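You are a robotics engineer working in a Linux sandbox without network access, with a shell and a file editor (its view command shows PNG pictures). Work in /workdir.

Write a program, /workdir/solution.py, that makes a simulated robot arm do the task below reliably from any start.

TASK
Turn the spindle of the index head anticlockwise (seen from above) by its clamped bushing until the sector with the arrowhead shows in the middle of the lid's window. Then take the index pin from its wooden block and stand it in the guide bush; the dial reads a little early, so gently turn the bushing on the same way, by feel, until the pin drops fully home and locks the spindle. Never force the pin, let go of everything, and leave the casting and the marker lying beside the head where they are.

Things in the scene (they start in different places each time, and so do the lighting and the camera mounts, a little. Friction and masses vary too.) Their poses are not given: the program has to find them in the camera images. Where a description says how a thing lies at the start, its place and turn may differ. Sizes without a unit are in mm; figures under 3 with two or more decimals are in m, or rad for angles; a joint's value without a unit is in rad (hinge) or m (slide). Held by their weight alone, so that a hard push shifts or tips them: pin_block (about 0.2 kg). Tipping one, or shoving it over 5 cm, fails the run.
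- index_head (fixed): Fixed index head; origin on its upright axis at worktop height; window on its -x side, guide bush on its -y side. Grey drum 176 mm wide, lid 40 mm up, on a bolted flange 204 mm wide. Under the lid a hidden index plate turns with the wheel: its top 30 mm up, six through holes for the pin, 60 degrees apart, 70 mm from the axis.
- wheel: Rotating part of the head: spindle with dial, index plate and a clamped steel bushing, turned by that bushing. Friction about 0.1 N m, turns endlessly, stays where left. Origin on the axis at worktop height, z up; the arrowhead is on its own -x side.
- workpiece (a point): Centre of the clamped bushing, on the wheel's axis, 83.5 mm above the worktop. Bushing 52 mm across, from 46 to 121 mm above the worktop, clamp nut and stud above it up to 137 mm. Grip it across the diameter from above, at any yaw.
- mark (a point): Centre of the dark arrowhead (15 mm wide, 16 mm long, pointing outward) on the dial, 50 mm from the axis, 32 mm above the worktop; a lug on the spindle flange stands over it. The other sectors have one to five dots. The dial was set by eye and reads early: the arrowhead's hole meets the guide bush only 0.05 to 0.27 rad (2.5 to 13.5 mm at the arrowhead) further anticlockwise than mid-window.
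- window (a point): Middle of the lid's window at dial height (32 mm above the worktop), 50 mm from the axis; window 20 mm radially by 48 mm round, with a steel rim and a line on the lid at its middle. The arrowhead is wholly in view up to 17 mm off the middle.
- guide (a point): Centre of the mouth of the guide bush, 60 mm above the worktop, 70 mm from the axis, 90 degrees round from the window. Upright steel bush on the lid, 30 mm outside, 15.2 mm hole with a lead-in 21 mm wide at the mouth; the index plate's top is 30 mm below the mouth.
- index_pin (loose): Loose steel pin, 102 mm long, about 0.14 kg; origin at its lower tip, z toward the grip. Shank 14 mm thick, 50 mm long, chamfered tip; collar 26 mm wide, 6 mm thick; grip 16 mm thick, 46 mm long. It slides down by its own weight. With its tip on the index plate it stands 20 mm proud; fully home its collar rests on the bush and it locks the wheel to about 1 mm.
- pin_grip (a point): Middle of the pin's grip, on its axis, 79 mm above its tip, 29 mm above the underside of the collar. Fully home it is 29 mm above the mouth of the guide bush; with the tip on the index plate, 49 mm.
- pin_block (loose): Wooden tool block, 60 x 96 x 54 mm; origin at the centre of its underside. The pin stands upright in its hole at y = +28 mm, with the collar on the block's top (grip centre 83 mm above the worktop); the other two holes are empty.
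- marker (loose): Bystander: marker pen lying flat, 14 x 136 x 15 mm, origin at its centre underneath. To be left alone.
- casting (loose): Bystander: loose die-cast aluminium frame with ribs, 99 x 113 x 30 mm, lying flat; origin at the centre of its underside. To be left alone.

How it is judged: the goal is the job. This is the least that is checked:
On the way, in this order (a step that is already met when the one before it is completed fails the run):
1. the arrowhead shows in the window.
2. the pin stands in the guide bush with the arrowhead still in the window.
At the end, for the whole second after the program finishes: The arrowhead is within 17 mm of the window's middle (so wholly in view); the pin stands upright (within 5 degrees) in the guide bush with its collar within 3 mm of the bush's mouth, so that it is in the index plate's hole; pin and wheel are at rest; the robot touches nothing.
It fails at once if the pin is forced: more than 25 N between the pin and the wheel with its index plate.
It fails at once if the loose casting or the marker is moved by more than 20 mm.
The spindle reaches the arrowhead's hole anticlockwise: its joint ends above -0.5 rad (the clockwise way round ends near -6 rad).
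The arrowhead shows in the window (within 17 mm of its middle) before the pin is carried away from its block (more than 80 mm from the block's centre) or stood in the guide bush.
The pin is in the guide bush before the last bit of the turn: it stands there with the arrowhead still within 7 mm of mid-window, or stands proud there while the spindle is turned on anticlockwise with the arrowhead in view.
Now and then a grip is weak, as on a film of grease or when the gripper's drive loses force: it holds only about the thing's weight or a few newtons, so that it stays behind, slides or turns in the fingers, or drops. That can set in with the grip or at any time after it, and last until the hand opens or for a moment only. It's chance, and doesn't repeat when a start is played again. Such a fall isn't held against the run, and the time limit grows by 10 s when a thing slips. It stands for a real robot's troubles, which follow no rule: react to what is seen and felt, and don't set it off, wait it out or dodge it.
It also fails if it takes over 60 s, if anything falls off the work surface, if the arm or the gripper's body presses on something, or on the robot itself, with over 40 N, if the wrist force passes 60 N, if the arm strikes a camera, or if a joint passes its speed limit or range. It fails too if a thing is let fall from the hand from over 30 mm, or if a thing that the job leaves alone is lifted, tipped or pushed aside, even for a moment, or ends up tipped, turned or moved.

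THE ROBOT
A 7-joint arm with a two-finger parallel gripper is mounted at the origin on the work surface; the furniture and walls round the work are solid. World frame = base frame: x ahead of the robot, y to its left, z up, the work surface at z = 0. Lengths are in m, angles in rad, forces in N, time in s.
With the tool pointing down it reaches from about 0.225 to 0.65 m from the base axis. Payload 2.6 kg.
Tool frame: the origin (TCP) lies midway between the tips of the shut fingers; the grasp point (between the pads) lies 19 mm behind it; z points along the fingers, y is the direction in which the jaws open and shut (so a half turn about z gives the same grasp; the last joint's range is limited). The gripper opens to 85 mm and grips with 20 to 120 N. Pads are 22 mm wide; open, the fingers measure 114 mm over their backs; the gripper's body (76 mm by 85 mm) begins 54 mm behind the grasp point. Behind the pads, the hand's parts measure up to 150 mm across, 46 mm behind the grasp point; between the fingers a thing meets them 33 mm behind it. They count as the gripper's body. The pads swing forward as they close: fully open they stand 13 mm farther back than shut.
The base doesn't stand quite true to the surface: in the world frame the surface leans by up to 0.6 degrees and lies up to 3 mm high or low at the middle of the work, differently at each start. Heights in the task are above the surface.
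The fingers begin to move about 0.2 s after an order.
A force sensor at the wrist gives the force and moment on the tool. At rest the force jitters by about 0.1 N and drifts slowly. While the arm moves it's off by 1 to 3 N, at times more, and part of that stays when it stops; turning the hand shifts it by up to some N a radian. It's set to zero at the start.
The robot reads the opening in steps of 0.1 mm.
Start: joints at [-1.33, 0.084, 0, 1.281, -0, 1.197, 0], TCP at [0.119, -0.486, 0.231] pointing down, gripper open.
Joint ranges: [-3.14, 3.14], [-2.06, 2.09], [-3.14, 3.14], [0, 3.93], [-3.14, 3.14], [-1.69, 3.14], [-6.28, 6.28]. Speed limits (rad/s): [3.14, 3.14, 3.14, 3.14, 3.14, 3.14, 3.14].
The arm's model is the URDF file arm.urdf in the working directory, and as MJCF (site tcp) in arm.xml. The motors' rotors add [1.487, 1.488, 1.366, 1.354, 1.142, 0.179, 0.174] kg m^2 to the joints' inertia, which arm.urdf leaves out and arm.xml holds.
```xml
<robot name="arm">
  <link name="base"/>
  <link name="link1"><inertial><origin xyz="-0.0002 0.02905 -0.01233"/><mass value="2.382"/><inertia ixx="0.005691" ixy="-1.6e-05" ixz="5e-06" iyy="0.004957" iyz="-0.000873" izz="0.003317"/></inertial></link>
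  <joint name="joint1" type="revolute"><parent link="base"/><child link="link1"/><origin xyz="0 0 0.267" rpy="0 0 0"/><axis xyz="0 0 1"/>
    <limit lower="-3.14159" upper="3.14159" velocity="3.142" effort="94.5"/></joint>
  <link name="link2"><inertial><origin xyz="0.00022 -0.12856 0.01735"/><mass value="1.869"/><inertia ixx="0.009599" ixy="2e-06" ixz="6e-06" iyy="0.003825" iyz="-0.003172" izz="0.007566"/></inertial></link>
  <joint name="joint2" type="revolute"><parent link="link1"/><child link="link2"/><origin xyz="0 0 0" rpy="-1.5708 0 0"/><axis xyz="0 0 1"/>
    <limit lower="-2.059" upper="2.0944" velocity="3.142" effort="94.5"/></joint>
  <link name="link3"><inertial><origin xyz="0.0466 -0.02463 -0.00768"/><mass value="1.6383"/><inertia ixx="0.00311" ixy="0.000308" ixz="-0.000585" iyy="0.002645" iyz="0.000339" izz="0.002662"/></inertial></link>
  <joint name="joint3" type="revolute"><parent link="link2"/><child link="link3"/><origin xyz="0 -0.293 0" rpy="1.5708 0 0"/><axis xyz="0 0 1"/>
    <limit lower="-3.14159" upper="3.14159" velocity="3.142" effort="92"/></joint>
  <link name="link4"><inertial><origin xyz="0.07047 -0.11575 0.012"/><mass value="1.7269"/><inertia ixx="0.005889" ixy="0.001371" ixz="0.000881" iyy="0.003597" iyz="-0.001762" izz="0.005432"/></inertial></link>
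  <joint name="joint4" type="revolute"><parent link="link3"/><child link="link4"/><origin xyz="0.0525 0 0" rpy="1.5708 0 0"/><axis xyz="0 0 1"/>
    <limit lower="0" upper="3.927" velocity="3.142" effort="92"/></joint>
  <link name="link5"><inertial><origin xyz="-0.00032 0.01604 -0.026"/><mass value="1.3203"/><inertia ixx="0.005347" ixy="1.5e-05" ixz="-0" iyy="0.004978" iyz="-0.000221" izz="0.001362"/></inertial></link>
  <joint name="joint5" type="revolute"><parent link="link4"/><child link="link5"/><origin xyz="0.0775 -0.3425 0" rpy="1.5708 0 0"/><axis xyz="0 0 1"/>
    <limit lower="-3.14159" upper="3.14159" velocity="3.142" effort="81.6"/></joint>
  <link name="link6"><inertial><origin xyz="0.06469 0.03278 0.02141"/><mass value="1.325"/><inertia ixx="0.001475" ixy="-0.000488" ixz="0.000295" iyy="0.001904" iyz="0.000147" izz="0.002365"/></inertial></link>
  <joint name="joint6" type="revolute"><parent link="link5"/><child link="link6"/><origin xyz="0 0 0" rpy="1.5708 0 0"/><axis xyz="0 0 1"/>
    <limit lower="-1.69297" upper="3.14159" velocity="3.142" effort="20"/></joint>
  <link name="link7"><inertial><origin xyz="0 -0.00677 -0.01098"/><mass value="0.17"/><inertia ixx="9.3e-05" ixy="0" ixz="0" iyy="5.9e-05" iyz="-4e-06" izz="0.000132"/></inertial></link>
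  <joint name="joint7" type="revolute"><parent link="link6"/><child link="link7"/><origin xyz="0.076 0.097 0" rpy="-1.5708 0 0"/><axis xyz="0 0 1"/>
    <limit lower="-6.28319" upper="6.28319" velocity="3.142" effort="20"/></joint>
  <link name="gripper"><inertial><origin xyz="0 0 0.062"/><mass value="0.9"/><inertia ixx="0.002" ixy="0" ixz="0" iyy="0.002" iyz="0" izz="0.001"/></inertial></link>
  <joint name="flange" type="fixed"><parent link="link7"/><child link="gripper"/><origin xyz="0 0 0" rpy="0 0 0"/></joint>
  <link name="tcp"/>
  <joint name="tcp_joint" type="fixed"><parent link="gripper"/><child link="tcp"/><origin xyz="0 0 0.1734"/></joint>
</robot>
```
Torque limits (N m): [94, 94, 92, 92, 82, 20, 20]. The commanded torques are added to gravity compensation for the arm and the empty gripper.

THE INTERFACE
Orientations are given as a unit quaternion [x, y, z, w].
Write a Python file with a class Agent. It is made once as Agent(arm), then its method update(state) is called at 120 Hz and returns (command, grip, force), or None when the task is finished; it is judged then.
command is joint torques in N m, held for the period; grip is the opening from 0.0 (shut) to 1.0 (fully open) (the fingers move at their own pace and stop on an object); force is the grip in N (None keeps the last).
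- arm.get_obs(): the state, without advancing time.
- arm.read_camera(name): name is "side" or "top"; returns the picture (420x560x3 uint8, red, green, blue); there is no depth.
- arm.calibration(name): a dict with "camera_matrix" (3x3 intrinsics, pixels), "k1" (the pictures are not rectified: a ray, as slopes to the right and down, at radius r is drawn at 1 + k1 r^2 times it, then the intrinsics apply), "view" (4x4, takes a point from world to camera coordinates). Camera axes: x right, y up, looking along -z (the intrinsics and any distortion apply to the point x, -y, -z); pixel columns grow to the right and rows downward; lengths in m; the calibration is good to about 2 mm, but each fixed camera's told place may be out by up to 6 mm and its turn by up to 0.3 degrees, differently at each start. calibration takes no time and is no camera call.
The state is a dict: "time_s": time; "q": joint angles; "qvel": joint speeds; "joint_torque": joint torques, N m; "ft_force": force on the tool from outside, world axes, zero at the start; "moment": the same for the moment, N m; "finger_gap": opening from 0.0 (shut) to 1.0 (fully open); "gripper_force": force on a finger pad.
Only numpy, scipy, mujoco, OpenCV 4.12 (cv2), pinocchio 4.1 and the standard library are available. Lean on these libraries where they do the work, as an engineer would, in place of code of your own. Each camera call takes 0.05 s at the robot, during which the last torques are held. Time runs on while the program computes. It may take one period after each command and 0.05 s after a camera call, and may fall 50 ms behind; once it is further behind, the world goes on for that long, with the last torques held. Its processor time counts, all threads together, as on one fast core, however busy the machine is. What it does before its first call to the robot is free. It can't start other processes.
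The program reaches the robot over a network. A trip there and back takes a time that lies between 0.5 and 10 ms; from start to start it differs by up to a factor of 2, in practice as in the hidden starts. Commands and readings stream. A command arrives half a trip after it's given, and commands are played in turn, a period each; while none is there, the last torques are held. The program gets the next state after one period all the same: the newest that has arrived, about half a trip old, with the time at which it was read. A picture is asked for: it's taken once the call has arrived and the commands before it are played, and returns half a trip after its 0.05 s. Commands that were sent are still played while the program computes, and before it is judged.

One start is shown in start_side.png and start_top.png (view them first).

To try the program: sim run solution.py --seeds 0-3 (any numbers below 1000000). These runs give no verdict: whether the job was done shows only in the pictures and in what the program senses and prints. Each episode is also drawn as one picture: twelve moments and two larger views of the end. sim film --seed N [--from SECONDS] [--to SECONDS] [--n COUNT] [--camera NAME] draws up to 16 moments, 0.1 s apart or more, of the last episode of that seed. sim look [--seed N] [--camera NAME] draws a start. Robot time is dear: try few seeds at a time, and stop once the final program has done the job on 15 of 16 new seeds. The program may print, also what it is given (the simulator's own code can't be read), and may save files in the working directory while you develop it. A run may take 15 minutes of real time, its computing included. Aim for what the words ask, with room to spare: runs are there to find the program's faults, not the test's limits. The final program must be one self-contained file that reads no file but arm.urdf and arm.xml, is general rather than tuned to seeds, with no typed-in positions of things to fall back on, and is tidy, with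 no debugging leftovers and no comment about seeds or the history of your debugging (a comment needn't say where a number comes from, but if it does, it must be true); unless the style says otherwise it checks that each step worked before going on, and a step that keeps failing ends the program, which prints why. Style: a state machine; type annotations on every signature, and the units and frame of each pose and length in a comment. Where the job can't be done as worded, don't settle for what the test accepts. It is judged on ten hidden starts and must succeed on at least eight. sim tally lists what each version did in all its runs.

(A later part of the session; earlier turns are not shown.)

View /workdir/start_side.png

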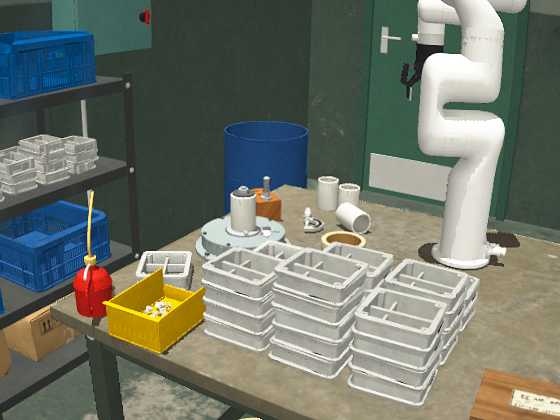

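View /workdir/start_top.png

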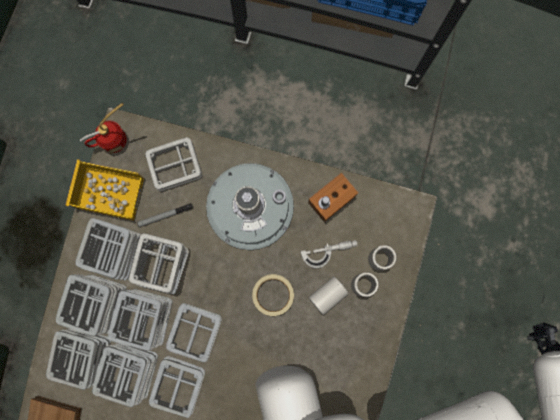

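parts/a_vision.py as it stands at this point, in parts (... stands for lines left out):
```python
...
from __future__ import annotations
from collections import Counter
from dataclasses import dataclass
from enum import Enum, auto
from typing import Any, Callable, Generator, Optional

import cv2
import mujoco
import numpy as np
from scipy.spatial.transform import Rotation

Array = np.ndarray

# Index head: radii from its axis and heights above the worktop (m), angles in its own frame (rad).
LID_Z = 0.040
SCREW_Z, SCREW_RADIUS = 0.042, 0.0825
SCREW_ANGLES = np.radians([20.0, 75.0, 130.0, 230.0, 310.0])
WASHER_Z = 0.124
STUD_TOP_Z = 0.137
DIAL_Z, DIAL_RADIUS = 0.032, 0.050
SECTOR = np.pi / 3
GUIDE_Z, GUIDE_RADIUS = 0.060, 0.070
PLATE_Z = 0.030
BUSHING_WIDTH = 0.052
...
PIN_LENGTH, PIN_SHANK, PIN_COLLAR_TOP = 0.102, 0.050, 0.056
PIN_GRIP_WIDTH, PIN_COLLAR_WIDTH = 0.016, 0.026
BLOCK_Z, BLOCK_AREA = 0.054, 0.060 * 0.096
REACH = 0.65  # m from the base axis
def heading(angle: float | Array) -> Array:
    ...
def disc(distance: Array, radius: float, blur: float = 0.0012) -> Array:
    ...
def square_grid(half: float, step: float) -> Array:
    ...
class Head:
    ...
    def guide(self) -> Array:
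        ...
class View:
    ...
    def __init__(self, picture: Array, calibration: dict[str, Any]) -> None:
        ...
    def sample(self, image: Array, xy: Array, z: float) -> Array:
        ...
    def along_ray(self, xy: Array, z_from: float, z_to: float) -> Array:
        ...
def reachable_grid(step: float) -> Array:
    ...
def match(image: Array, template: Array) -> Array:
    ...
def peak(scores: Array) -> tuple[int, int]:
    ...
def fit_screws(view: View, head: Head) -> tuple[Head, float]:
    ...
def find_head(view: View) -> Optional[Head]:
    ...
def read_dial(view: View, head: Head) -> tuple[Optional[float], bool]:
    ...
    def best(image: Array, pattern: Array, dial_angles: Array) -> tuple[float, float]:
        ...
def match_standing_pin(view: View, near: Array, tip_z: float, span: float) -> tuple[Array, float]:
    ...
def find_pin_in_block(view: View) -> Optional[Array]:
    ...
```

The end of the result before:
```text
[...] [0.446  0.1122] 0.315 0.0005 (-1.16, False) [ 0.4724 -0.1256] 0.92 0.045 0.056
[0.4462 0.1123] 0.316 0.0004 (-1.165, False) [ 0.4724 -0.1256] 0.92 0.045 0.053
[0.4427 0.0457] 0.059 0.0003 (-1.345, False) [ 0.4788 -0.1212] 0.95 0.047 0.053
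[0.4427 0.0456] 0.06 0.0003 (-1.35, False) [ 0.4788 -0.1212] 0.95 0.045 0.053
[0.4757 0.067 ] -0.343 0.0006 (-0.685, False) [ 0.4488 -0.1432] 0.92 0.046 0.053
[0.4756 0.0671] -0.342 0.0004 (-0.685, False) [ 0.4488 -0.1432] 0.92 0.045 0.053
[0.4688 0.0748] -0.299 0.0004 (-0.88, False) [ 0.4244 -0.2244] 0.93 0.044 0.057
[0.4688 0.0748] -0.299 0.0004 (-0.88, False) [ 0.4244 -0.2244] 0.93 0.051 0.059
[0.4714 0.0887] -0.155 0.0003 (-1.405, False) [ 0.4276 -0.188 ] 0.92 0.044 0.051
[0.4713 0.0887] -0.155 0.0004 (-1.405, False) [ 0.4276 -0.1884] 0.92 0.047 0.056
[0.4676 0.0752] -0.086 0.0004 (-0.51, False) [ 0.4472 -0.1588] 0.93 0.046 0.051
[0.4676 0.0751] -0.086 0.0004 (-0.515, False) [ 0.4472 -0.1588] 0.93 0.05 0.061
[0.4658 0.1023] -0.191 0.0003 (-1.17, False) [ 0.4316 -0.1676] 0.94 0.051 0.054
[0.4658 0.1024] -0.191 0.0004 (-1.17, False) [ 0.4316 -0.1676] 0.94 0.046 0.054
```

```bash
cd /workdir; cat > parts/b_arm.py <<'E'


DT = 1.0 / 120.0
GRASP_DEPTH = 0.019  # m from the grasp point to the tips of the shut fingers
FULL_GAP = 0.085  # m
JOINT_VISCOSITY = np.array([0.4, 0.5, 0.38, 0.38, 0.3, 0.09, 0.1])  # N m s/rad, measured
MAX_FREQUENCY = 21.0  # rad/s; no mode of the arm is stiffer, for the sake of the network delay
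STIFF, SOFT, FREE = 1e5, 300.0, 0.0  # sideways stiffness of the hand, N/m

Motion = Generator[None, None, Any]  # yields once per control period


def pointing_down(yaw: float) -> Array:
    """Tool orientation in the world: fingers down, x axis at yaw (rad), jaws square to that."""
    c, s = np.cos(yaw), np.sin(yaw)
    return np.array([[c, s, 0.0], [s, -c, 0.0], [0.0, 0.0, -1.0]])


def ease(share: float) -> float:
    """Minimum-jerk progress from 0 to 1."""
    return share**3 * (10.0 - 15.0 * share + 6.0 * share**2)


class Robot:
    """Impedance control of the grasp point, and the motions built on it."""

    def __init__(self) -> None:
        self.model = mujoco.MjModel.from_xml_path("arm.xml")
        self.model.opt.gravity[:] = 0.0  # the robot compensates gravity itself
        self.data = mujoco.MjData(self.model)
        self.q_goal: Optional[Array] = None
        self.speed_goal = np.zeros(7)
        self.goal = np.zeros(3)  # wanted grasp point, m, world frame
        self.goal_rotation = np.eye(3)  # wanted tool orientation, world frame
        self.position = np.zeros(3)  # measured grasp point, m, world frame
        self.rotation = np.eye(3)  # measured tool orientation, world frame
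        self.force, self.moment = np.zeros(3), np.zeros(3)  # smoothed, N and N m, world axes
        self.gap = self.gap_goal = FULL_GAP  # m
        self.grip_force = 40.0  # N
        self.stiffness = STIFF
        self.state: dict[str, Any] = {}

    def kinematics(self, q: Array) -> tuple[Array, Array, Array]:
        """Grasp point (m), tool orientation and 6 x 7 Jacobian at q, all in the world frame."""
        self.data.qpos[:] = q
        mujoco.mj_kinematics(self.model, self.data)
        mujoco.mj_comPos(self.model, self.data)
        rotation = self.data.site_xmat[0].reshape(3, 3).copy()
        point = self.data.site_xpos[0] - GRASP_DEPTH * rotation[:, 2]
        jacobian = np.zeros((6, 7))
        mujoco.mj_jac(self.model, self.data, jacobian[:3], jacobian[3:], point, self.model.site_bodyid[0])
        return point, rotation, jacobian

    def sense(self, state: dict[str, Any]) -> None:
        """Take in a new reading."""
        self.state = state
        self.position, self.rotation, _ = self.kinematics(state["q"])
        self.force += 0.4 * (state["ft_force"] - self.force)
        self.moment += 0.4 * (state["moment"] - self.moment)
        self.gap = FULL_GAP * state["finger_gap"]
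        if self.q_goal is None:
            self.q_goal = np.array(state["q"])
            self.goal, self.goal_rotation = self.position.copy(), self.rotation.copy()

    def solve(self, q: Array, point: Array, rotation: Array) -> Array:
        """Joint angles near q that give a world pose; joint 3 stays where it is."""
        q, moving = q.copy(), [0, 1, 3, 4, 5, 6]
        for _ in range(2):
            here, turned, jacobian = self.kinematics(q)
            error = np.r_[point - here, Rotation.from_matrix(rotation @ turned.T).as_rotvec()]
            jacobian = jacobian[:, moving]
            q[moving] += np.linalg.solve(jacobian.T @ jacobian + 1e-6 * np.eye(6), jacobian.T @ error)
        return q

    def torques(self) -> Array:
        """Joint torques that follow the goal pose with the chosen sideways stiffness."""
        q, speed = self.state["q"], self.state["qvel"]
        q_goal = self.solve(self.q_goal, self.goal, self.goal_rotation)
        speed_goal = ((q_goal - self.q_goal) / DT).clip(-2.8, 2.8)
        acceleration = ((speed_goal - self.speed_goal) / DT).clip(-15.0, 15.0)
        self.q_goal, self.speed_goal = self.q_goal + speed_goal * DT, speed_goal

        jacobian = self.kinematics((q + self.q_goal) / 2)[2]
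        springs = np.array([self.stiffness, self.stiffness, STIFF, 3e3, 3e3, 3e3])
        stiffness = jacobian.T @ (springs[:, None] * jacobian)
        stiffness[2, 2] += 3e3
        self.data.qpos[:], self.data.qvel[:] = q, speed
        mujoco.mj_forward(self.model, self.data)
        inertia = np.zeros((7, 7))
        mujoco.mj_fullM(self.model, inertia, self.data.qM)
        squares, modes = eigh(stiffness, inertia)
        frequency = np.sqrt(squares.clip(0.0, MAX_FREQUENCY**2))
        to_modes = modes.T @ inertia
        feedback = (frequency**2 * (to_modes @ (self.q_goal - q))
                    + 1.6 * np.maximum(frequency, 5.0) * (to_modes @ (speed_goal - speed)))
        return (inertia @ (acceleration + modes @ feedback) + self.data.qfrc_bias
                + JOINT_VISCOSITY * speed_goal)

    def wait(self, seconds: float) -> Motion:
        """Hold the goal."""
        for _ in range(round(seconds / DT)):
            yield

    def move(self, point: Array, rotation: Optional[Array] = None, speed: float = 0.35,
             stop: Optional[Callable[[], bool]] = None) -> Motion:
        """Go straight to a world pose at a mean speed (m/s); False if stop() cut the move short."""
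        start, start_rotation = self.goal.copy(), self.goal_rotation.copy()
        rotation = start_rotation if rotation is None else rotation
        turn = Rotation.from_matrix(rotation @ start_rotation.T).as_rotvec()
        distance, angle = np.linalg.norm(point - start), np.linalg.norm(turn)
        seconds = max(distance / speed, 1.7 * np.sqrt(distance), angle / 1.2, 0.75 * np.sqrt(angle), 0.1)
        steps = int(np.ceil(seconds / DT))
        for step in range(1, steps + 1):
            share = ease(step / steps)
            self.goal = start + share * (point - start)
            self.goal_rotation = Rotation.from_rotvec(share * turn).as_matrix() @ start_rotation
            yield
            if stop is not None and stop():
                return False
        return True

    def move_to_height(self, z: float, speed: float = 0.35) -> Motion:
        """Go straight up or down to height z (m)."""
        yield from self.move(np.r_[self.goal[:2], z], speed=speed)

    def feels(self, limit: float) -> Callable[[], bool]:
        """A test for the wrist force having changed by over limit (N) from what it is now."""
        rest = self.force.copy()
        return lambda: bool(np.linalg.norm(self.force - rest) > limit)

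    def lower_until_touch(self, lowest: float, speed: float, push: float = 4.0) -> Motion:
        """Sink at speed (m/s) until pushed back by push (N); False if lowest (m) comes first."""
        rest, rate = self.force[2], 0.0
        while self.goal[2] > lowest:
            rate = min(speed, rate + 0.3 * DT)
            self.goal = self.goal - [0.0, 0.0, rate * DT]
            yield
            if self.force[2] - rest > push:
                self.goal[2] = self.position[2]
                return True
        return False

    def set_gap(self, gap: float, force: float = 40.0) -> Motion:
        """Move the fingers towards gap (m) and wait until they are there or have stopped."""
        self.gap_goal, self.grip_force = gap, force
        gaps = []
        while len(gaps) < 2.0 / DT:
            yield
            gaps.append(self.gap)
            stopped = len(gaps) > 0.4 / DT and np.ptp(gaps[-12:]) < 0.00025
            if stopped or abs(self.gap - gap) < 0.001:
                return

    def hold_here(self) -> None:
        """Become stiff again where the hand has been led to."""
        self.goal = np.r_[self.position[:2], self.goal[2]]
        self.q_goal = self.solve(self.q_goal, self.goal, self.goal_rotation)
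        self.stiffness = STIFF
E
cat > parts/c_task.py <<'E'


TRAVEL_Z = 0.185  # grasp point height (m) at which the fingertips clear the stud
BUSHING_GRASP_Z = 0.113  # grasp point height (m) that keeps the stud clear of the hand
PIN_GRASP = 0.082  # m from the pin's tip to the grasp point
CARRY_Z = GUIDE_Z + PIN_LENGTH + GRASP_DEPTH + 0.005  # clears the bush however far the pin has slid
PIN_OPENING = 0.045  # m
DIAL_AIM, DIAL_TOLERANCE = -0.010, 0.035  # rad; short of the earliest hole at 0.05
LAST_HOLE = 0.27  # rad past mid-window
WINDOW_LIMIT = 0.017 / DIAL_RADIUS  # rad
BLIND_TURN = 0.55  # rad; too short to carry the arrowhead right through the window
FEEL_RATE = 0.10  # rad/s
LOCK_MOMENT = 0.40  # N m; under 6 N at the pin
MAX_VISITS = 5


class State(Enum):
    LOCATE = auto()
    TURN_DIAL = auto()
    CHECK_DIAL = auto()
    PICK_PIN = auto()
    INSERT_PIN = auto()
    FIND_PIN = auto()
    FEEL_FOR_HOLE = auto()
    CHECK_LOCK = auto()
    DONE = auto()


Step = Generator[None, None, State]


class Failure(Exception):
    """A step cannot be completed."""


class Agent:
    """The job as a state machine: each state is a motion that returns the next state."""

    def __init__(self, arm: Any) -> None:
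        self.arm = arm
        self.robot = Robot()
        self.calibration = arm.calibration("top")
        self.head: Head
        self.first_view: View
        self.pin: Array  # (x, y) of the pin in its block as the camera sees it, m, world frame
        self.camera_shift: Optional[Array] = None  # (x, y) from seen to felt positions, m
        self.dial: Optional[float] = None  # arrowhead past mid-window, rad
        self.program = self.run()

    def update(self, state: dict[str, Any]) -> Optional[tuple[Array, float, float]]:
        """One control period."""
        self.robot.sense(state)
        try:
            next(self.program)
        except StopIteration:
            return None
        return self.robot.torques(), self.robot.gap_goal / FULL_GAP, self.robot.grip_force

    def run(self) -> Motion:
        """Step through the states until the job is done or a step keeps failing."""
        steps: dict[State, Callable[[], Step]] = {
            State.LOCATE: self.locate,
            State.TURN_DIAL: self.turn_dial,
            State.CHECK_DIAL: self.check_dial,
            State.PICK_PIN: self.pick_pin,
            State.INSERT_PIN: self.insert_pin,
            State.FIND_PIN: self.find_pin,
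            State.FEEL_FOR_HOLE: self.feel_for_hole,
            State.CHECK_LOCK: self.check_lock,
        }
        visits: Counter[State] = Counter()
        state = State.LOCATE
        try:
            while state is not State.DONE:
                visits[state] += 1
                if visits[state] > MAX_VISITS:
                    raise Failure(f"tried {MAX_VISITS} times without success")
                state = yield from steps[state]()
            self.report("done: the pin is home and the arrowhead is in the window")
        except Failure as failure:
            self.report(f"giving up in {state.name}: {failure}")
        yield from self.robot.wait(0.2)

    def report(self, text: str) -> None:
        """Print a line with the time."""
        print(f"{self.robot.state['time_s']:5.1f} s  {text}")

    # Helpers

    def felt(self, seen: Array, z: float) -> Array:
        """World point (m) at height z for an (x, y) seen by the camera, less the camera's error."""
        return np.r_[seen if self.camera_shift is None else seen + self.camera_shift, z]

    def beside_guide(self, turn: float = 0.0) -> Array:
        """Tool orientation with the jaws square to the line from axis to guide, plus turn (rad)."""
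        yaw = self.head.yaw % np.pi - np.pi / 2
        return pointing_down((yaw - np.pi if yaw > 0.0 else yaw) + turn)

    def along_carry(self) -> Array:
        """Tool orientation with the jaws along the line from the head to the pin's block."""
        x, y = self.pin - self.head.axis
        return pointing_down(np.arctan2(y, x) % np.pi - np.pi / 2)

    def look(self) -> Generator[None, None, View]:
        """Come to rest and take a picture from above."""
        yield from self.robot.wait(0.15)
        return View(self.arm.read_camera("top"), self.calibration)

    def travel(self, point: Array, rotation: Array) -> Motion:
        """Rise clear of everything, then cross to a world pose."""
        if self.robot.goal[2] < TRAVEL_Z - 0.002:
            yield from self.robot.move_to_height(TRAVEL_Z)
        yield from self.robot.move(point, rotation)

    def stand_aside(self) -> Motion:
        """Swing the arm past the pin's block, so that the camera sees both block and head."""
        bearing = np.arctan2(self.pin[1], self.pin[0])
        away = np.sign(bearing - np.arctan2(self.head.axis[1], self.head.axis[0]))
        yield from self.travel(np.r_[0.42 * heading(bearing + 0.5 * away), 0.21], self.robot.goal_rotation)

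    def reach_down(self, z: float, what: str) -> Motion:
        """Lower the open hand round a thing, to height z (m)."""
        robot = self.robot
        if not (yield from robot.move(np.r_[robot.goal[:2], z], speed=0.08, stop=robot.feels(12.0))):
            yield from robot.move_to_height(TRAVEL_Z)
            self.report(f"the hand met something on its way down to the {what}")
            return False
        return True

    def grip_bushing(self) -> Motion:
        """Close on the bushing, letting it centre the hand; False if it isn't between the pads."""
        self.robot.stiffness = FREE
        yield from self.robot.set_gap(0.0)
        yield from self.robot.wait(0.15)
        return abs(self.robot.gap - BUSHING_WIDTH) < 0.005

    def release_bushing(self) -> Motion:
        """Open wide of the bushing without disturbing it."""
        self.robot.hold_here()
        self.robot.stiffness = SOFT
        yield from self.robot.set_gap(0.075)
        self.robot.hold_here()

    def across_jaws(self) -> tuple[Array, float]:
        """Horizontal jaw direction, and the hand's world coordinate (m) along it."""
        direction = self.robot.rotation[:2, 1]
        return direction, float(direction @ self.robot.position[:2])

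    # States

    def locate(self) -> Step:
        """Find the head, the pin and the dial's angle."""
        view = yield from self.look()
        head, pin = find_head(view), find_pin_in_block(view)
        if head is None or pin is None:
            self.report(f"cannot see the {'index head' if head is None else 'pin in its block'}")
            return State.LOCATE
        self.head, self.pin, self.first_view = head, pin, view
        self.dial, _ = read_dial(view, head)
        return State.TURN_DIAL

    def turn_dial(self) -> Step:
        """Turn the arrowhead to mid-window. The first time, also feel where the axis really is."""
        robot = self.robot
        turn = BLIND_TURN if self.dial is None else DIAL_AIM - self.dial
        first = self.camera_shift is None
        robot.gap_goal = FULL_GAP
        yield from self.travel(self.felt(self.head.axis, TRAVEL_Z), pointing_down(-np.pi / 2 if first else -turn))
        if not (yield from self.reach_down(BUSHING_GRASP_Z, "bushing")):
            return State.CHECK_DIAL
        touches = []
        if first:
            if (yield from self.grip_bushing()):
                touches.append(self.across_jaws())
            yield from self.release_bushing()
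            robot.gap_goal = FULL_GAP
            yield from robot.move(robot.goal, pointing_down(0.0 - 0.3))
        if (yield from self.grip_bushing()):
            touches.append(self.across_jaws())
            yield from robot.move(robot.goal, Rotation.from_rotvec([0, 0, turn]).as_matrix() @ robot.goal_rotation)
            yield from robot.wait(0.1)
            touches.append(self.across_jaws())
        yield from self.release_bushing()
        if first and len(touches) == 3:
            directions, coordinates = map(np.array, zip(*touches))
            self.camera_shift = np.linalg.lstsq(directions, coordinates, rcond=None)[0] - self.head.axis
        return State.CHECK_DIAL

    def check_dial(self) -> Step:
        """From above the pin, see whether the arrowhead is at mid-window."""
        self.robot.gap_goal = FULL_GAP
        yield from self.travel(self.felt(self.pin, TRAVEL_Z), self.along_carry())
        self.dial, in_view = read_dial((yield from self.look()), self.head)
        if in_view and abs(self.dial - DIAL_AIM) < DIAL_TOLERANCE and self.camera_shift is not None:
            self.report(f"arrowhead at {self.dial:+.3f} rad from mid-window")
            return State.PICK_PIN
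        self.report("the arrowhead is not at mid-window yet")
        return State.TURN_DIAL

    def pick_pin(self) -> Step:
        """Draw the pin from its block."""
        robot = self.robot
        robot.gap_goal = PIN_OPENING
        yield from self.travel(self.felt(self.pin, TRAVEL_Z), self.along_carry())
        if not (yield from self.reach_down(BLOCK_Z - PIN_SHANK + PIN_GRASP, "pin")):
            return State.FIND_PIN
        yield from robot.set_gap(0.0, 60.0)
        robot.stiffness = SOFT
        yield from robot.move_to_height(CARRY_Z, speed=0.08)
        robot.hold_here()
        yield from robot.wait(0.2)
        if not self.holds_pin():
            self.report("the pin did not come with the hand")
            return State.FIND_PIN
        return State.INSERT_PIN

    def holds_pin(self) -> bool:
        """Whether the pin's grip is between the pads."""
        return abs(self.robot.gap - PIN_GRIP_WIDTH) < 0.004

    def insert_pin(self) -> Step:
        """Carry the pin over and stand it in the guide bush, on the index plate."""
        robot = self.robot
        over_guide = self.felt(self.head.guide, CARRY_Z)
        yield from robot.move(over_guide, self.beside_guide(), speed=0.2)
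        on_plate = PLATE_Z + PIN_GRASP
        on_mouth = GUIDE_Z + PIN_GRASP
        for offset in (np.zeros(2), *(0.004 * heading(np.pi / 2 * np.arange(4)))):
            yield from robot.move(np.r_[over_guide[:2] + offset, robot.goal[2]])
            yield from robot.wait(0.15)
            if not self.holds_pin():
                break
            robot.stiffness = SOFT
            if not (yield from robot.lower_until_touch(on_mouth + 0.010, 0.05, 6.0)):
                yield from robot.lower_until_touch(on_plate - 0.008, 0.02, 5.0)
            robot.hold_here()
            if not self.holds_pin():
                break
            if robot.position[2] < on_mouth - 0.012:
                yield from robot.set_gap(PIN_OPENING)
                self.report("the pin stands in the guide bush")
                return State.FEEL_FOR_HOLE
            self.report("the pin met the rim of the guide bush")
            yield from robot.move_to_height(robot.goal[2] + 0.008)
        else:
            raise Failure("the pin does not enter the guide bush")
        self.report("the pin slipped from the fingers")
        return State.FIND_PIN

    def find_pin(self) -> Step:
        """See where a pin that is not in the hand has got to."""
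        self.robot.gap_goal = PIN_OPENING
        yield from self.stand_aside()
        view = yield from self.look()
        pin = find_pin_in_block(view)
        if pin is not None:
            self.pin = pin
            return State.PICK_PIN
        raise Failure("the pin is lost")

    def feel_for_hole(self) -> Step:
        """Turn on slowly until the pin drops and stops the spindle."""
        robot = self.robot
        yield from robot.move_to_height(TRAVEL_Z)
        robot.gap_goal = FULL_GAP
        yield from self.travel(self.felt(self.head.axis, TRAVEL_Z), self.beside_guide(-0.15))
        yield from robot.set_gap(FULL_GAP)
        if not (yield from self.reach_down(BUSHING_GRASP_Z, "bushing")):
            return State.CHECK_LOCK
        if (yield from self.grip_bushing()):
            rest, turned = robot.moment[2], 0.0
            while turned < LAST_HOLE + 0.04 - self.dial and rest - robot.moment[2] < LOCK_MOMENT:
                turned += FEEL_RATE * DT
                robot.goal_rotation = self.beside_guide(turned - 0.15)
                yield
            locked = rest - robot.moment[2] >= LOCK_MOMENT
            self.report(f"the spindle {'stopped' if locked else 'still turns'} after {turned:.3f} rad")
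            while locked and rest - robot.moment[2] > 0.0:  # take the side load off the pin
                turned -= 0.5 * FEEL_RATE * DT
                robot.goal_rotation = self.beside_guide(turned - 0.15)
                yield
        yield from self.release_bushing()
        return State.CHECK_LOCK

    def check_lock(self) -> Step:
        """Feel the height of the pin's top, then see that the arrowhead is still in the window."""
        robot = self.robot
        home = GUIDE_Z - PIN_SHANK + PIN_LENGTH + GRASP_DEPTH  # grasp point, fingertips on the pin
        yield from robot.move_to_height(TRAVEL_Z)
        robot.gap_goal = 0.0
        yield from robot.move(self.felt(self.head.guide, TRAVEL_Z), self.beside_guide())
        yield from robot.set_gap(0.0)
        yield from robot.move_to_height(home + 0.028)
        yield from robot.wait(0.1)
        touched = yield from robot.lower_until_touch(home - 0.008, 0.02, 3.0)
        proud = robot.position[2] - home
        yield from self.stand_aside()
        self.dial, in_view = read_dial((yield from self.look()), self.head)
        if not touched:
            self.report("there is no pin in the guide bush")
            return State.FIND_PIN
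        if not in_view or abs(self.dial) > WINDOW_LIMIT:
            raise Failure("the arrowhead has left the window")
        self.report(f"pin top {1000 * proud:+.1f} mm from home, arrowhead at {self.dial:+.3f} rad")
        return State.DONE if proud < 0.007 else State.FEEL_FOR_HOLE
E
sed -i 's/^from scipy.spatial/from scipy.linalg import eigh\nfrom scipy.spatial/' parts/a_vision.py
cat > parts/z_dev.py <<'E'


import pickle, time, os
_A = Agent
class Agent(_A):
    def __init__(s, arm):
        super().__init__(arm); s.L=[]; s.V=[]; s.R=[]
    def look(s):
        v = yield from super().look()
        s.V.append((s.robot.state['time_s'], v.rgb.astype(np.uint8))); return v
    def report(s, t):
        super().report(t); s.R.append((s.robot.state['time_s'],t))
        if 'stands in' in t: print('   guide err mm', (1000*(s.robot.position-s.felt(s.head.guide,PLATE_Z+PIN_GRASP))).round(1), 'shift',(1000*s.camera_shift).round(1))
    def update(s, st):
        o = super().update(st); r=s.robot
        s.L.append(np.r_[st['time_s'], r.position, r.goal, st['ft_force'], st['moment'], r.gap, st['gripper_force'], np.arctan2(r.rotation[1,0],r.rotation[0,0]), st['q']])
        if o is None:
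            n=f'/workdir/logs/{int(time.time()*1000)%10**8}.pkl'; print('   log',n)
            pickle.dump(dict(L=np.array(s.L),V=s.V,R=s.R,cal=s.calibration,head=(s.head.axis,s.head.yaw),shift=s.camera_shift,pin=s.pin),open(n,'wb'))
        return o
E
mkdir -p logs; cat > build.sh <<'E'
cd /workdir; cat parts/a_vision.py parts/b_arm.py parts/c_task.py > solution.py; cat solution.py parts/z_dev.py > dev.py
E
sh build.sh; python -c "
import solution as s,numpy as np,time
r=s.Robot();r.sense(dict(q=np.array([-1.33,.084,0,1.281,0,1.197,0]),qvel=np.zeros(7),ft_force=np.zeros(3),moment=np.zeros(3),finger_gap=1));print(r.rotation,r.position);t=time.time();print(r.torques(),time.time()-t)" && time sim run dev.py --seeds 0-1
```

```text
[[ 2.38482097e-01 -9.71146894e-01  2.58001060e-06]
 [-9.71146894e-01 -2.38482097e-01  6.33531566e-07]
 [ 3.41254166e-11 -2.65665522e-06 -1.00000000e+00]] [ 0.11925167 -0.48561911  0.2502459 ]
Traceback (most recent call last):
  File "<string>", line 3, in <module>
    r=s.Robot();r.sense(dict(q=np.array([-1.33,.084,0,1.281,0,1.197,0]),qvel=np.zeros(7),ft_force=np.zeros(3),moment=np.zeros(3),finger_gap=1));print(r.rotation,r.position);t=time.time();print(r.torques(),time.time()-t)
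                                                                                                                                                                                                 ~~~~~~~~~^^
  File "/workdir/solution.py", line 311, in torques
    mujoco.mj_fullM(self.model, inertia, self.data.qM)
    ~~~~~~~~~~~~~~~^^^^^^^^^^^^^^^^^^^^^^^^^^^^^^^^^^^
TypeError: mj_fullM(): incompatible function arguments. The following argument types are supported:
    1. (m: mujoco._structs.MjModel, d: mujoco._structs.MjData, dst: typing.Annotated[numpy.typing.NDArray[numpy.float64], "[m, n]", "flags.writeable", "flags.c_contiguous"]) -> None

Invoked with: <mujoco._structs.MjModel object at 0x7fd22e30b770>, array([[0., 0., 0., 0., 0., 0., 0.],
       [0., 0., 0., 0., 0., 0., 0.],
       [0., 0., 0., 0., 0., 0., 0.],
       [0., 0., 0., 0., 0., 0., 0.],
       [0., 0., 0., 0., 0., 0., 0.],
       [0., 0., 0., 0., 0., 0., 0.],
       [0., 0., 0., 0., 0., 0., 0.]]), array([ 2.39886354e+00,  2.86262497e+00,  1.59147052e-02,  2.19041966e+00,
        1.68581268e-02,  8.57925061e-01,  2.00642253e+00, -1.38461647e-03,
       -6.84405628e-01, -1.72971001e-03,  1.15902897e+00,  5.02263504e-03,
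        6.09738084e-02, -4.74445868e-03,  6.17079716e-02,  2.20583731e-01,
       -1.83591765e-03, -1.10213934e-01,  7.38377426e-04,  6.52134211e-02,
        8.78265302e-04,  1.75139792e-01, -9.50046047e-05,  4.16197821e-04,
        1.55902785e-04, -1.13577045e-03,  1.75060766e-04, -1.13979041e-03])
```

```bash
cd /workdir; sed -i 's/mj_fullM(self.model, inertia, self.data.qM)/mj_fullM(self.model, self.data, inertia)/' parts/b_arm.py; sh build.sh; python -c "
import solution as s,numpy as np,time
r=s.Robot();r.sense(dict(q=np.array([-1.33,.084,0,1.281,0,1.197,0]),qvel=np.zeros(7),ft_force=np.zeros(3),moment=np.zeros(3),finger_gap=1));r.torques();t=time.time();print(r.torques(),time.time()-t)" && time sim run dev.py --seeds 0-1
```

```text
[0. 0. 0. 0. 0. 0. 0.] 0.0007269382476806641
seed 0: ran (26.53 s)
  peaks (forces smoothed over 0.04 s; joint_speed as a share of its limit): {'wrist_N': 19.06, 'joint_speed': 0.84}
  printed:
      8.3 s  arrowhead at -0.010 rad from mid-window
     16.6 s  the pin stands in the guide bush
       guide err mm [0.4 0.6 0.7] shift [-4.4  0.1]
     20.1 s  the spindle stopped after 0.098 rad
     25.0 s  pin top +2.5 mm from home, arrowhead at +0.075 rad
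     25.0 s  done: the pin is home and the arrowhead is in the window
       log /workdir/logs/15355318.pkl
seed 1: ran (27.97 s)
  peaks (forces smoothed over 0.04 s; joint_speed as a share of its limit): {'wrist_N': 21.82, 'joint_speed': 0.9}
  printed:
      8.8 s  arrowhead at -0.000 rad from mid-window
     16.7 s  the pin stands in the guide bush
       guide err mm [ 0.1 -1.1 -0. ] shift [ 5.3 -6.9]
     21.3 s  the spindle stopped after 0.204 rad
     26.4 s  pin top -0.6 mm from home, arrowhead at +0.200 rad
     26.4 s  done: the pin is home and the arrowhead is in the window
       log /workdir/logs/15356627.pkl
seed 0 drawn, picture: /workdir/pics/film_12_0.png
seed 1 drawn, picture: /workdir/pics/film_12_1.png
2 run

real	0m49.943s
user	0m0.034s
sys	0m0.001s
```

View /workdir/pics/film_12_1.png

```bash
cd /workdir; python -c "import matplotlib" ; cat > /tmp/p.py <<'E'
import pickle,sys,numpy as np,cv2
d=pickle.load(open(sys.argv[1],'rb'));L=d['L']
if len(sys.argv)>2: L=L[(L[:,0]>float(sys.argv[2]))&(L[:,0]<float(sys.argv[3]))]
t=L[:,0];rows=[('z mm',L[:,[3]]*1e3),('err mm',(L[:,1:4]-L[:,4:7])*1e3),('F',L[:,7:10]),('Mz',L[:,[12]]),('gap,gripF',L[:,13:15]*[1e3,1]),('qd',np.gradient(L[:,16:23],t,axis=0))]
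W,H=1700,210;im=np.full((H*len(rows),W,3),255,np.uint8);C=[(0,0,220),(0,150,0),(220,0,0),(0,160,200),(200,0,200),(160,160,0),(0,0,0)]
X=lambda t_:60+(t_-t[0])/(t[-1]-t[0])*(W-70)
for i,(n,y) in enumerate(rows):
    lo,hi=y.min(),y.max();Y=lambda v:i*H+H-15-(v-lo)/(hi-lo+1e-9)*(H-30)
    for s in range(int(t[0])+1,int(t[-1])+1):
        cv2.line(im,(int(X(s)),i*H),(int(X(s)),i*H+H),(225,)*3);cv2.putText(im,str(s),(int(X(s)),i*H+H-2),0,.35,(0,0,0))
    for v in [*np.linspace(lo,hi,5)]:
        cv2.line(im,(60,int(Y(v))),(W,int(Y(v))),(225,)*3);cv2.putText(im,f'{v:.2f}',(0,int(Y(v))),0,.4,(0,0,0))
    for j in range(y.shape[1]):cv2.polylines(im,[np.c_[X(t),Y(y[:,j])].astype(np.int32)],False,C[j])
    cv2.putText(im,n,(70,i*H+25),0,.6,(0,0,0))
cv2.imwrite('/tmp/p.png',im)
E
python /tmp/p.py logs/15356627.pkl
```

View /tmp/p.png

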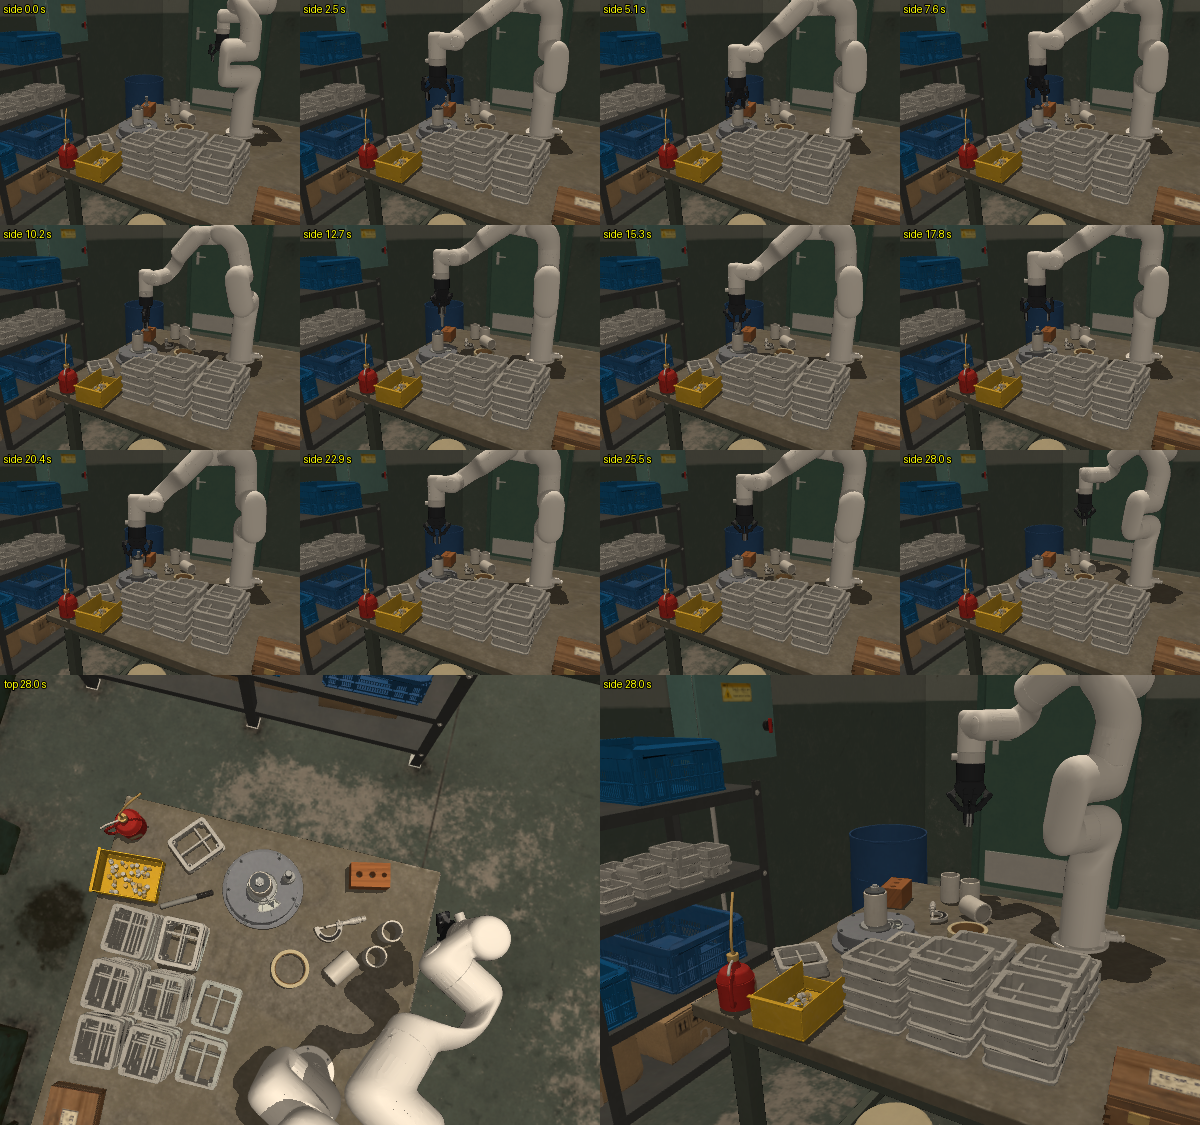

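```text
Traceback (most recent call last):
  File "<string>", line 1, in <module>
    import matplotlib
ModuleNotFoundError: No module named 'matplotlib'
```

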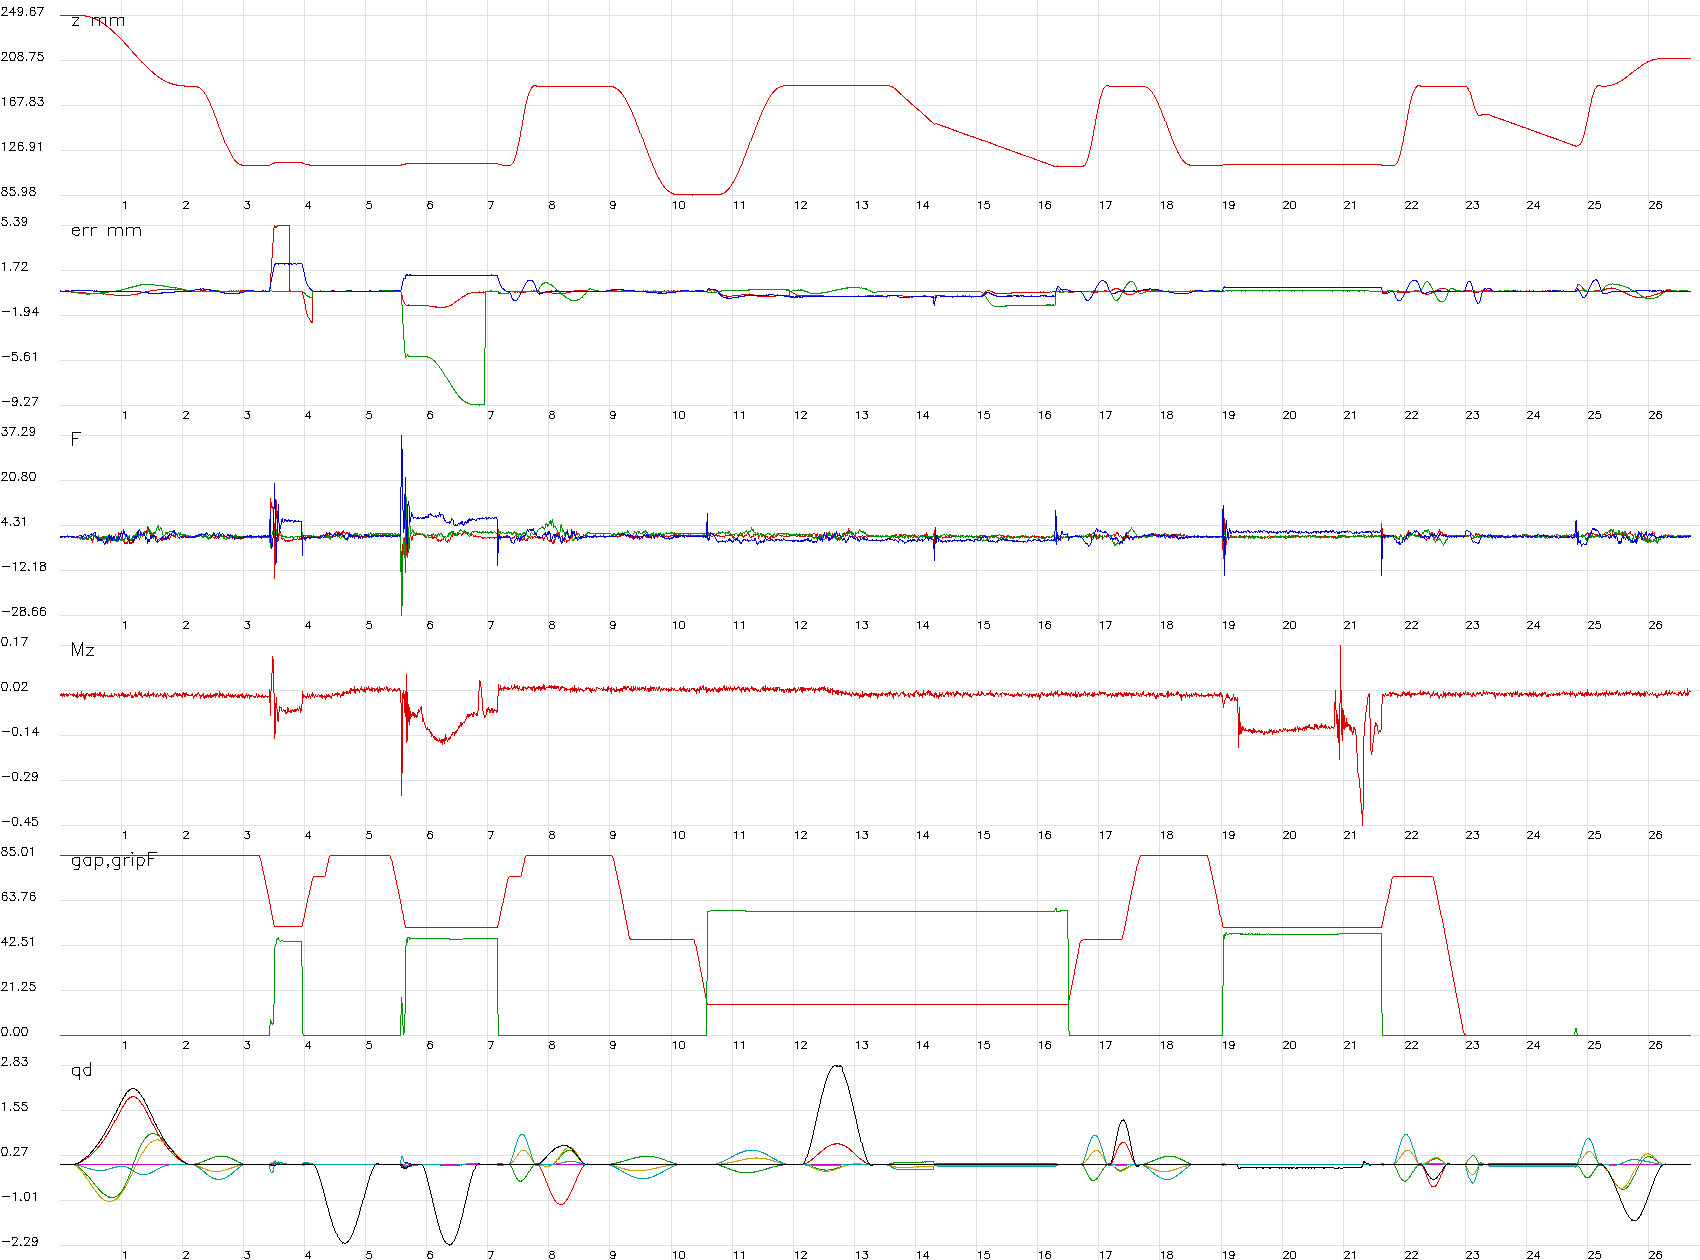

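```bash
cd /workdir; python - <<'E'
import re
p='parts/b_arm.py';s=open(p).read()
s=s.replace("angle / 1.2, 0.75 * np.sqrt(angle)","angle / 0.95, 0.8 * np.sqrt(angle)")
s=s.replace('''    def hold_here(self)''','''    def close_gently(self, width: float, force: float = 40.0) -> Motion:
        """Grip a thing of known width (m), slowly enough for hand and thing to centre each other."""
        self.gap_goal = min(self.gap, width + 0.028)
        while self.gap_goal > width - 0.002:
            self.gap_goal -= 0.05 * DT
            yield
        yield from self.set_gap(0.0, force)

    def hold_here(self)''')
open(p,'w').write(s)
p='parts/c_task.py';s=open(p).read()
s=s.replace('''        yield from self.robot.set_gap(0.0)
        yield from self.robot.wait(0.15)
''','''        yield from self.robot.close_gently(BUSHING_WIDTH)
''')
s=s.replace("yield from robot.set_gap(0.0, 60.0)","yield from robot.close_gently(PIN_GRIP_WIDTH, 60.0)")
s=s.replace("pointing_down(0.0 - 0.3)","pointing_down(-0.3)")
open(p,'w').write(s)
E
sh build.sh; sim run dev.py --seeds 2-13 | grep -v drawn
```

```text
seed 2: ran (29.7 s)
  peaks (forces smoothed over 0.04 s; joint_speed as a share of its limit): {'wrist_N': 11.24, 'joint_speed': 0.72}
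  printed:
      9.7 s  arrowhead at -0.010 rad from mid-window
     18.8 s  the pin stands in the guide bush
       guide err mm [0.2 0.9 1.5] shift [-5.4 -1.5]
     22.9 s  the spindle stopped after 0.132 rad
     28.1 s  pin top -0.7 mm from home, arrowhead at +0.115 rad
     28.1 s  done: the pin is home and the arrowhead is in the window
       log /workdir/logs/15429318.pkl
seed 3: ran (36.49 s)
  peaks (forces smoothed over 0.04 s; joint_speed as a share of its limit): {'wrist_N': 8.96, 'joint_speed': 0.66}
  printed:
     10.0 s  arrowhead at -0.030 rad from mid-window
     13.9 s  the pin did not come with the hand
     24.7 s  the pin stands in the guide bush
       guide err mm [ 0.5  0.9 -0. ] shift [-0.6  4.6]
     29.9 s  the spindle stopped after 0.230 rad
     34.9 s  pin top -2.3 mm from home, arrowhead at +0.195 rad
     34.9 s  done: the pin is home and the arrowhead is in the window
       log /workdir/logs/15447163.pkl
seed 4: ran (30.5 s)
  peaks (forces smoothed over 0.04 s; joint_speed as a share of its limit): {'wrist_N': 10.12, 'joint_speed': 0.73}
  printed:
      9.7 s  arrowhead at -0.010 rad from mid-window
     18.8 s  the pin stands in the guide bush
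       guide err mm [ 0.1  0.2 -0.5] shift [ 6.2 -0.9]
     23.9 s  the spindle stopped after 0.220 rad
     28.9 s  pin top +2.8 mm from home, arrowhead at +0.200 rad
     28.9 s  done: the pin is home and the arrowhead is in the window
       log /workdir/logs/15432705.pkl
seed 5: ran (31.38 s)
  peaks (forces smoothed over 0.04 s; joint_speed as a share of its limit): {'wrist_N': 7.43, 'joint_speed': 0.73}
  printed:
     10.7 s  arrowhead at -0.015 rad from mid-window
     19.5 s  the pin stands in the guide bush
       guide err mm [0.3 0.8 1.8] shift [ 1.5 -0.2]
     24.6 s  the spindle stopped after 0.224 rad
     29.8 s  pin top -1.0 mm from home, arrowhead at +0.210 rad
     29.8 s  done: the pin is home and the arrowhead is in the window
       log /workdir/logs/15435649.pkl
seed 6: ran (29.25 s)
  peaks (forces smoothed over 0.04 s; joint_speed as a share of its limit): {'wrist_N': 7.37, 'joint_speed': 0.69}
  printed:
      9.2 s  arrowhead at -0.010 rad from mid-window
     18.1 s  the pin stands in the guide bush
       guide err mm [-0.4 -1.3  0.2] shift [-0.2  1.4]
     22.8 s  the spindle stopped after 0.172 rad
     27.7 s  pin top +2.1 mm from home, arrowhead at +0.155 rad
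     27.7 s  done: the pin is home and the arrowhead is in the window
       log /workdir/logs/15471581.pkl
seed 7: ran (29.67 s)
  peaks (forces smoothed over 0.04 s; joint_speed as a share of its limit): {'wrist_N': 8.48, 'joint_speed': 0.72}
  printed:
     10.2 s  arrowhead at -0.005 rad from mid-window
     19.1 s  the pin stands in the guide bush
       guide err mm [0.1 0.7 1.7] shift [-2.7 -1.2]
     23.1 s  the spindle stopped after 0.110 rad
     28.1 s  pin top +1.6 mm from home, arrowhead at +0.095 rad
     28.1 s  done: the pin is home and the arrowhead is in the window
       log /workdir/logs/15473641.pkl
seed 8: ran (29.97 s)
  peaks (forces smoothed over 0.04 s; joint_speed as a share of its limit): {'wrist_N': 8.3, 'joint_speed': 0.69}
  printed:
      9.3 s  arrowhead at -0.015 rad from mid-window
     18.2 s  the pin stands in the guide bush
       guide err mm [-0.2 -0.   0. ] shift [1.4 2. ]
     23.4 s  the spindle stopped after 0.229 rad
     28.4 s  pin top -0.4 mm from home, arrowhead at +0.215 rad
     28.4 s  done: the pin is home and the arrowhead is in the window
       log /workdir/logs/15478351.pkl
seed 9: ran (28.37 s)
  peaks (forces smoothed over 0.04 s; joint_speed as a share of its limit): {'wrist_N': 12.18, 'joint_speed': 0.66}
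  printed:
      9.3 s  arrowhead at -0.005 rad from mid-window
     18.0 s  the pin stands in the guide bush
       guide err mm [-0.1 -0.7 -0.5] shift [-6.1 -1.7]
     21.8 s  the spindle stopped after 0.093 rad
     26.8 s  pin top -1.0 mm from home, arrowhead at +0.085 rad
     26.8 s  done: the pin is home and the arrowhead is in the window
       log /workdir/logs/15488871.pkl
seed 10: ran (31.15 s)
  peaks (forces smoothed over 0.04 s; joint_speed as a share of its limit): {'wrist_N': 8.41, 'joint_speed': 0.72}
  printed:
      9.7 s  arrowhead at -0.015 rad from mid-window
     18.8 s  the pin stands in the guide bush
       guide err mm [-0.1  0.   0.7] shift [ 0.3 -3.3]
     24.6 s  the spindle stopped after 0.289 rad
     29.6 s  pin top +1.4 mm from home, arrowhead at +0.265 rad
     29.6 s  done: the pin is home and the arrowhead is in the window
       log /workdir/logs/15514366.pkl
seed 11: ran (38.84 s)
  peaks (forces smoothed over 0.04 s; joint_speed as a share of its limit): {'wrist_N': 14.05, 'joint_speed': 0.8}
  printed:
      9.1 s  the arrowhead is not at mid-window yet
     14.2 s  the arrowhead is not at mid-window yet
     19.2 s  arrowhead at +0.010 rad from mid-window
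     28.5 s  the pin stands in the guide bush
       guide err mm [ 0.  -0.2 -0.7] shift [8.6 1.8]
     32.2 s  the spindle stopped after 0.078 rad
     37.3 s  pin top -2.6 mm from home, arrowhead at +0.080 rad
     37.3 s  done: the pin is home and the arrowhead is in the window
       log /workdir/logs/15527093.pkl
seed 12: ran (30.91 s)
  peaks (forces smoothed over 0.04 s; joint_speed as a share of its limit): {'wrist_N': 8.0, 'joint_speed': 0.66}
  printed:
      9.9 s  arrowhead at -0.015 rad from mid-window
     19.0 s  the pin stands in the guide bush
       guide err mm [ 0.8  0.6 -0.6] shift [-0.6 -3.5]
     24.5 s  the spindle stopped after 0.255 rad
     29.4 s  pin top +1.5 mm from home, arrowhead at +0.235 rad
     29.4 s  done: the pin is home and the arrowhead is in the window
       log /workdir/logs/15521652.pkl
seed 13: ran (45.68 s)
  peaks (forces smoothed over 0.04 s; joint_speed as a share of its limit): {'wrist_N': 9.4, 'joint_speed': 0.92}
  printed:
      9.2 s  the arrowhead is not at mid-window yet
     15.2 s  arrowhead at -0.015 rad from mid-window
     19.0 s  the pin did not come with the hand
     24.5 s  the pin did not come with the hand
     35.0 s  the pin stands in the guide bush
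       guide err mm [-0.4  0.   0.3] shift [-3.7 -2.1]
     39.0 s  the spindle stopped after 0.107 rad
     44.1 s  pin top -0.1 mm from home, arrowhead at +0.085 rad
     44.1 s  done: the pin is home and the arrowhead is in the window
       log /workdir/logs/15582054.pkl
12 run
```

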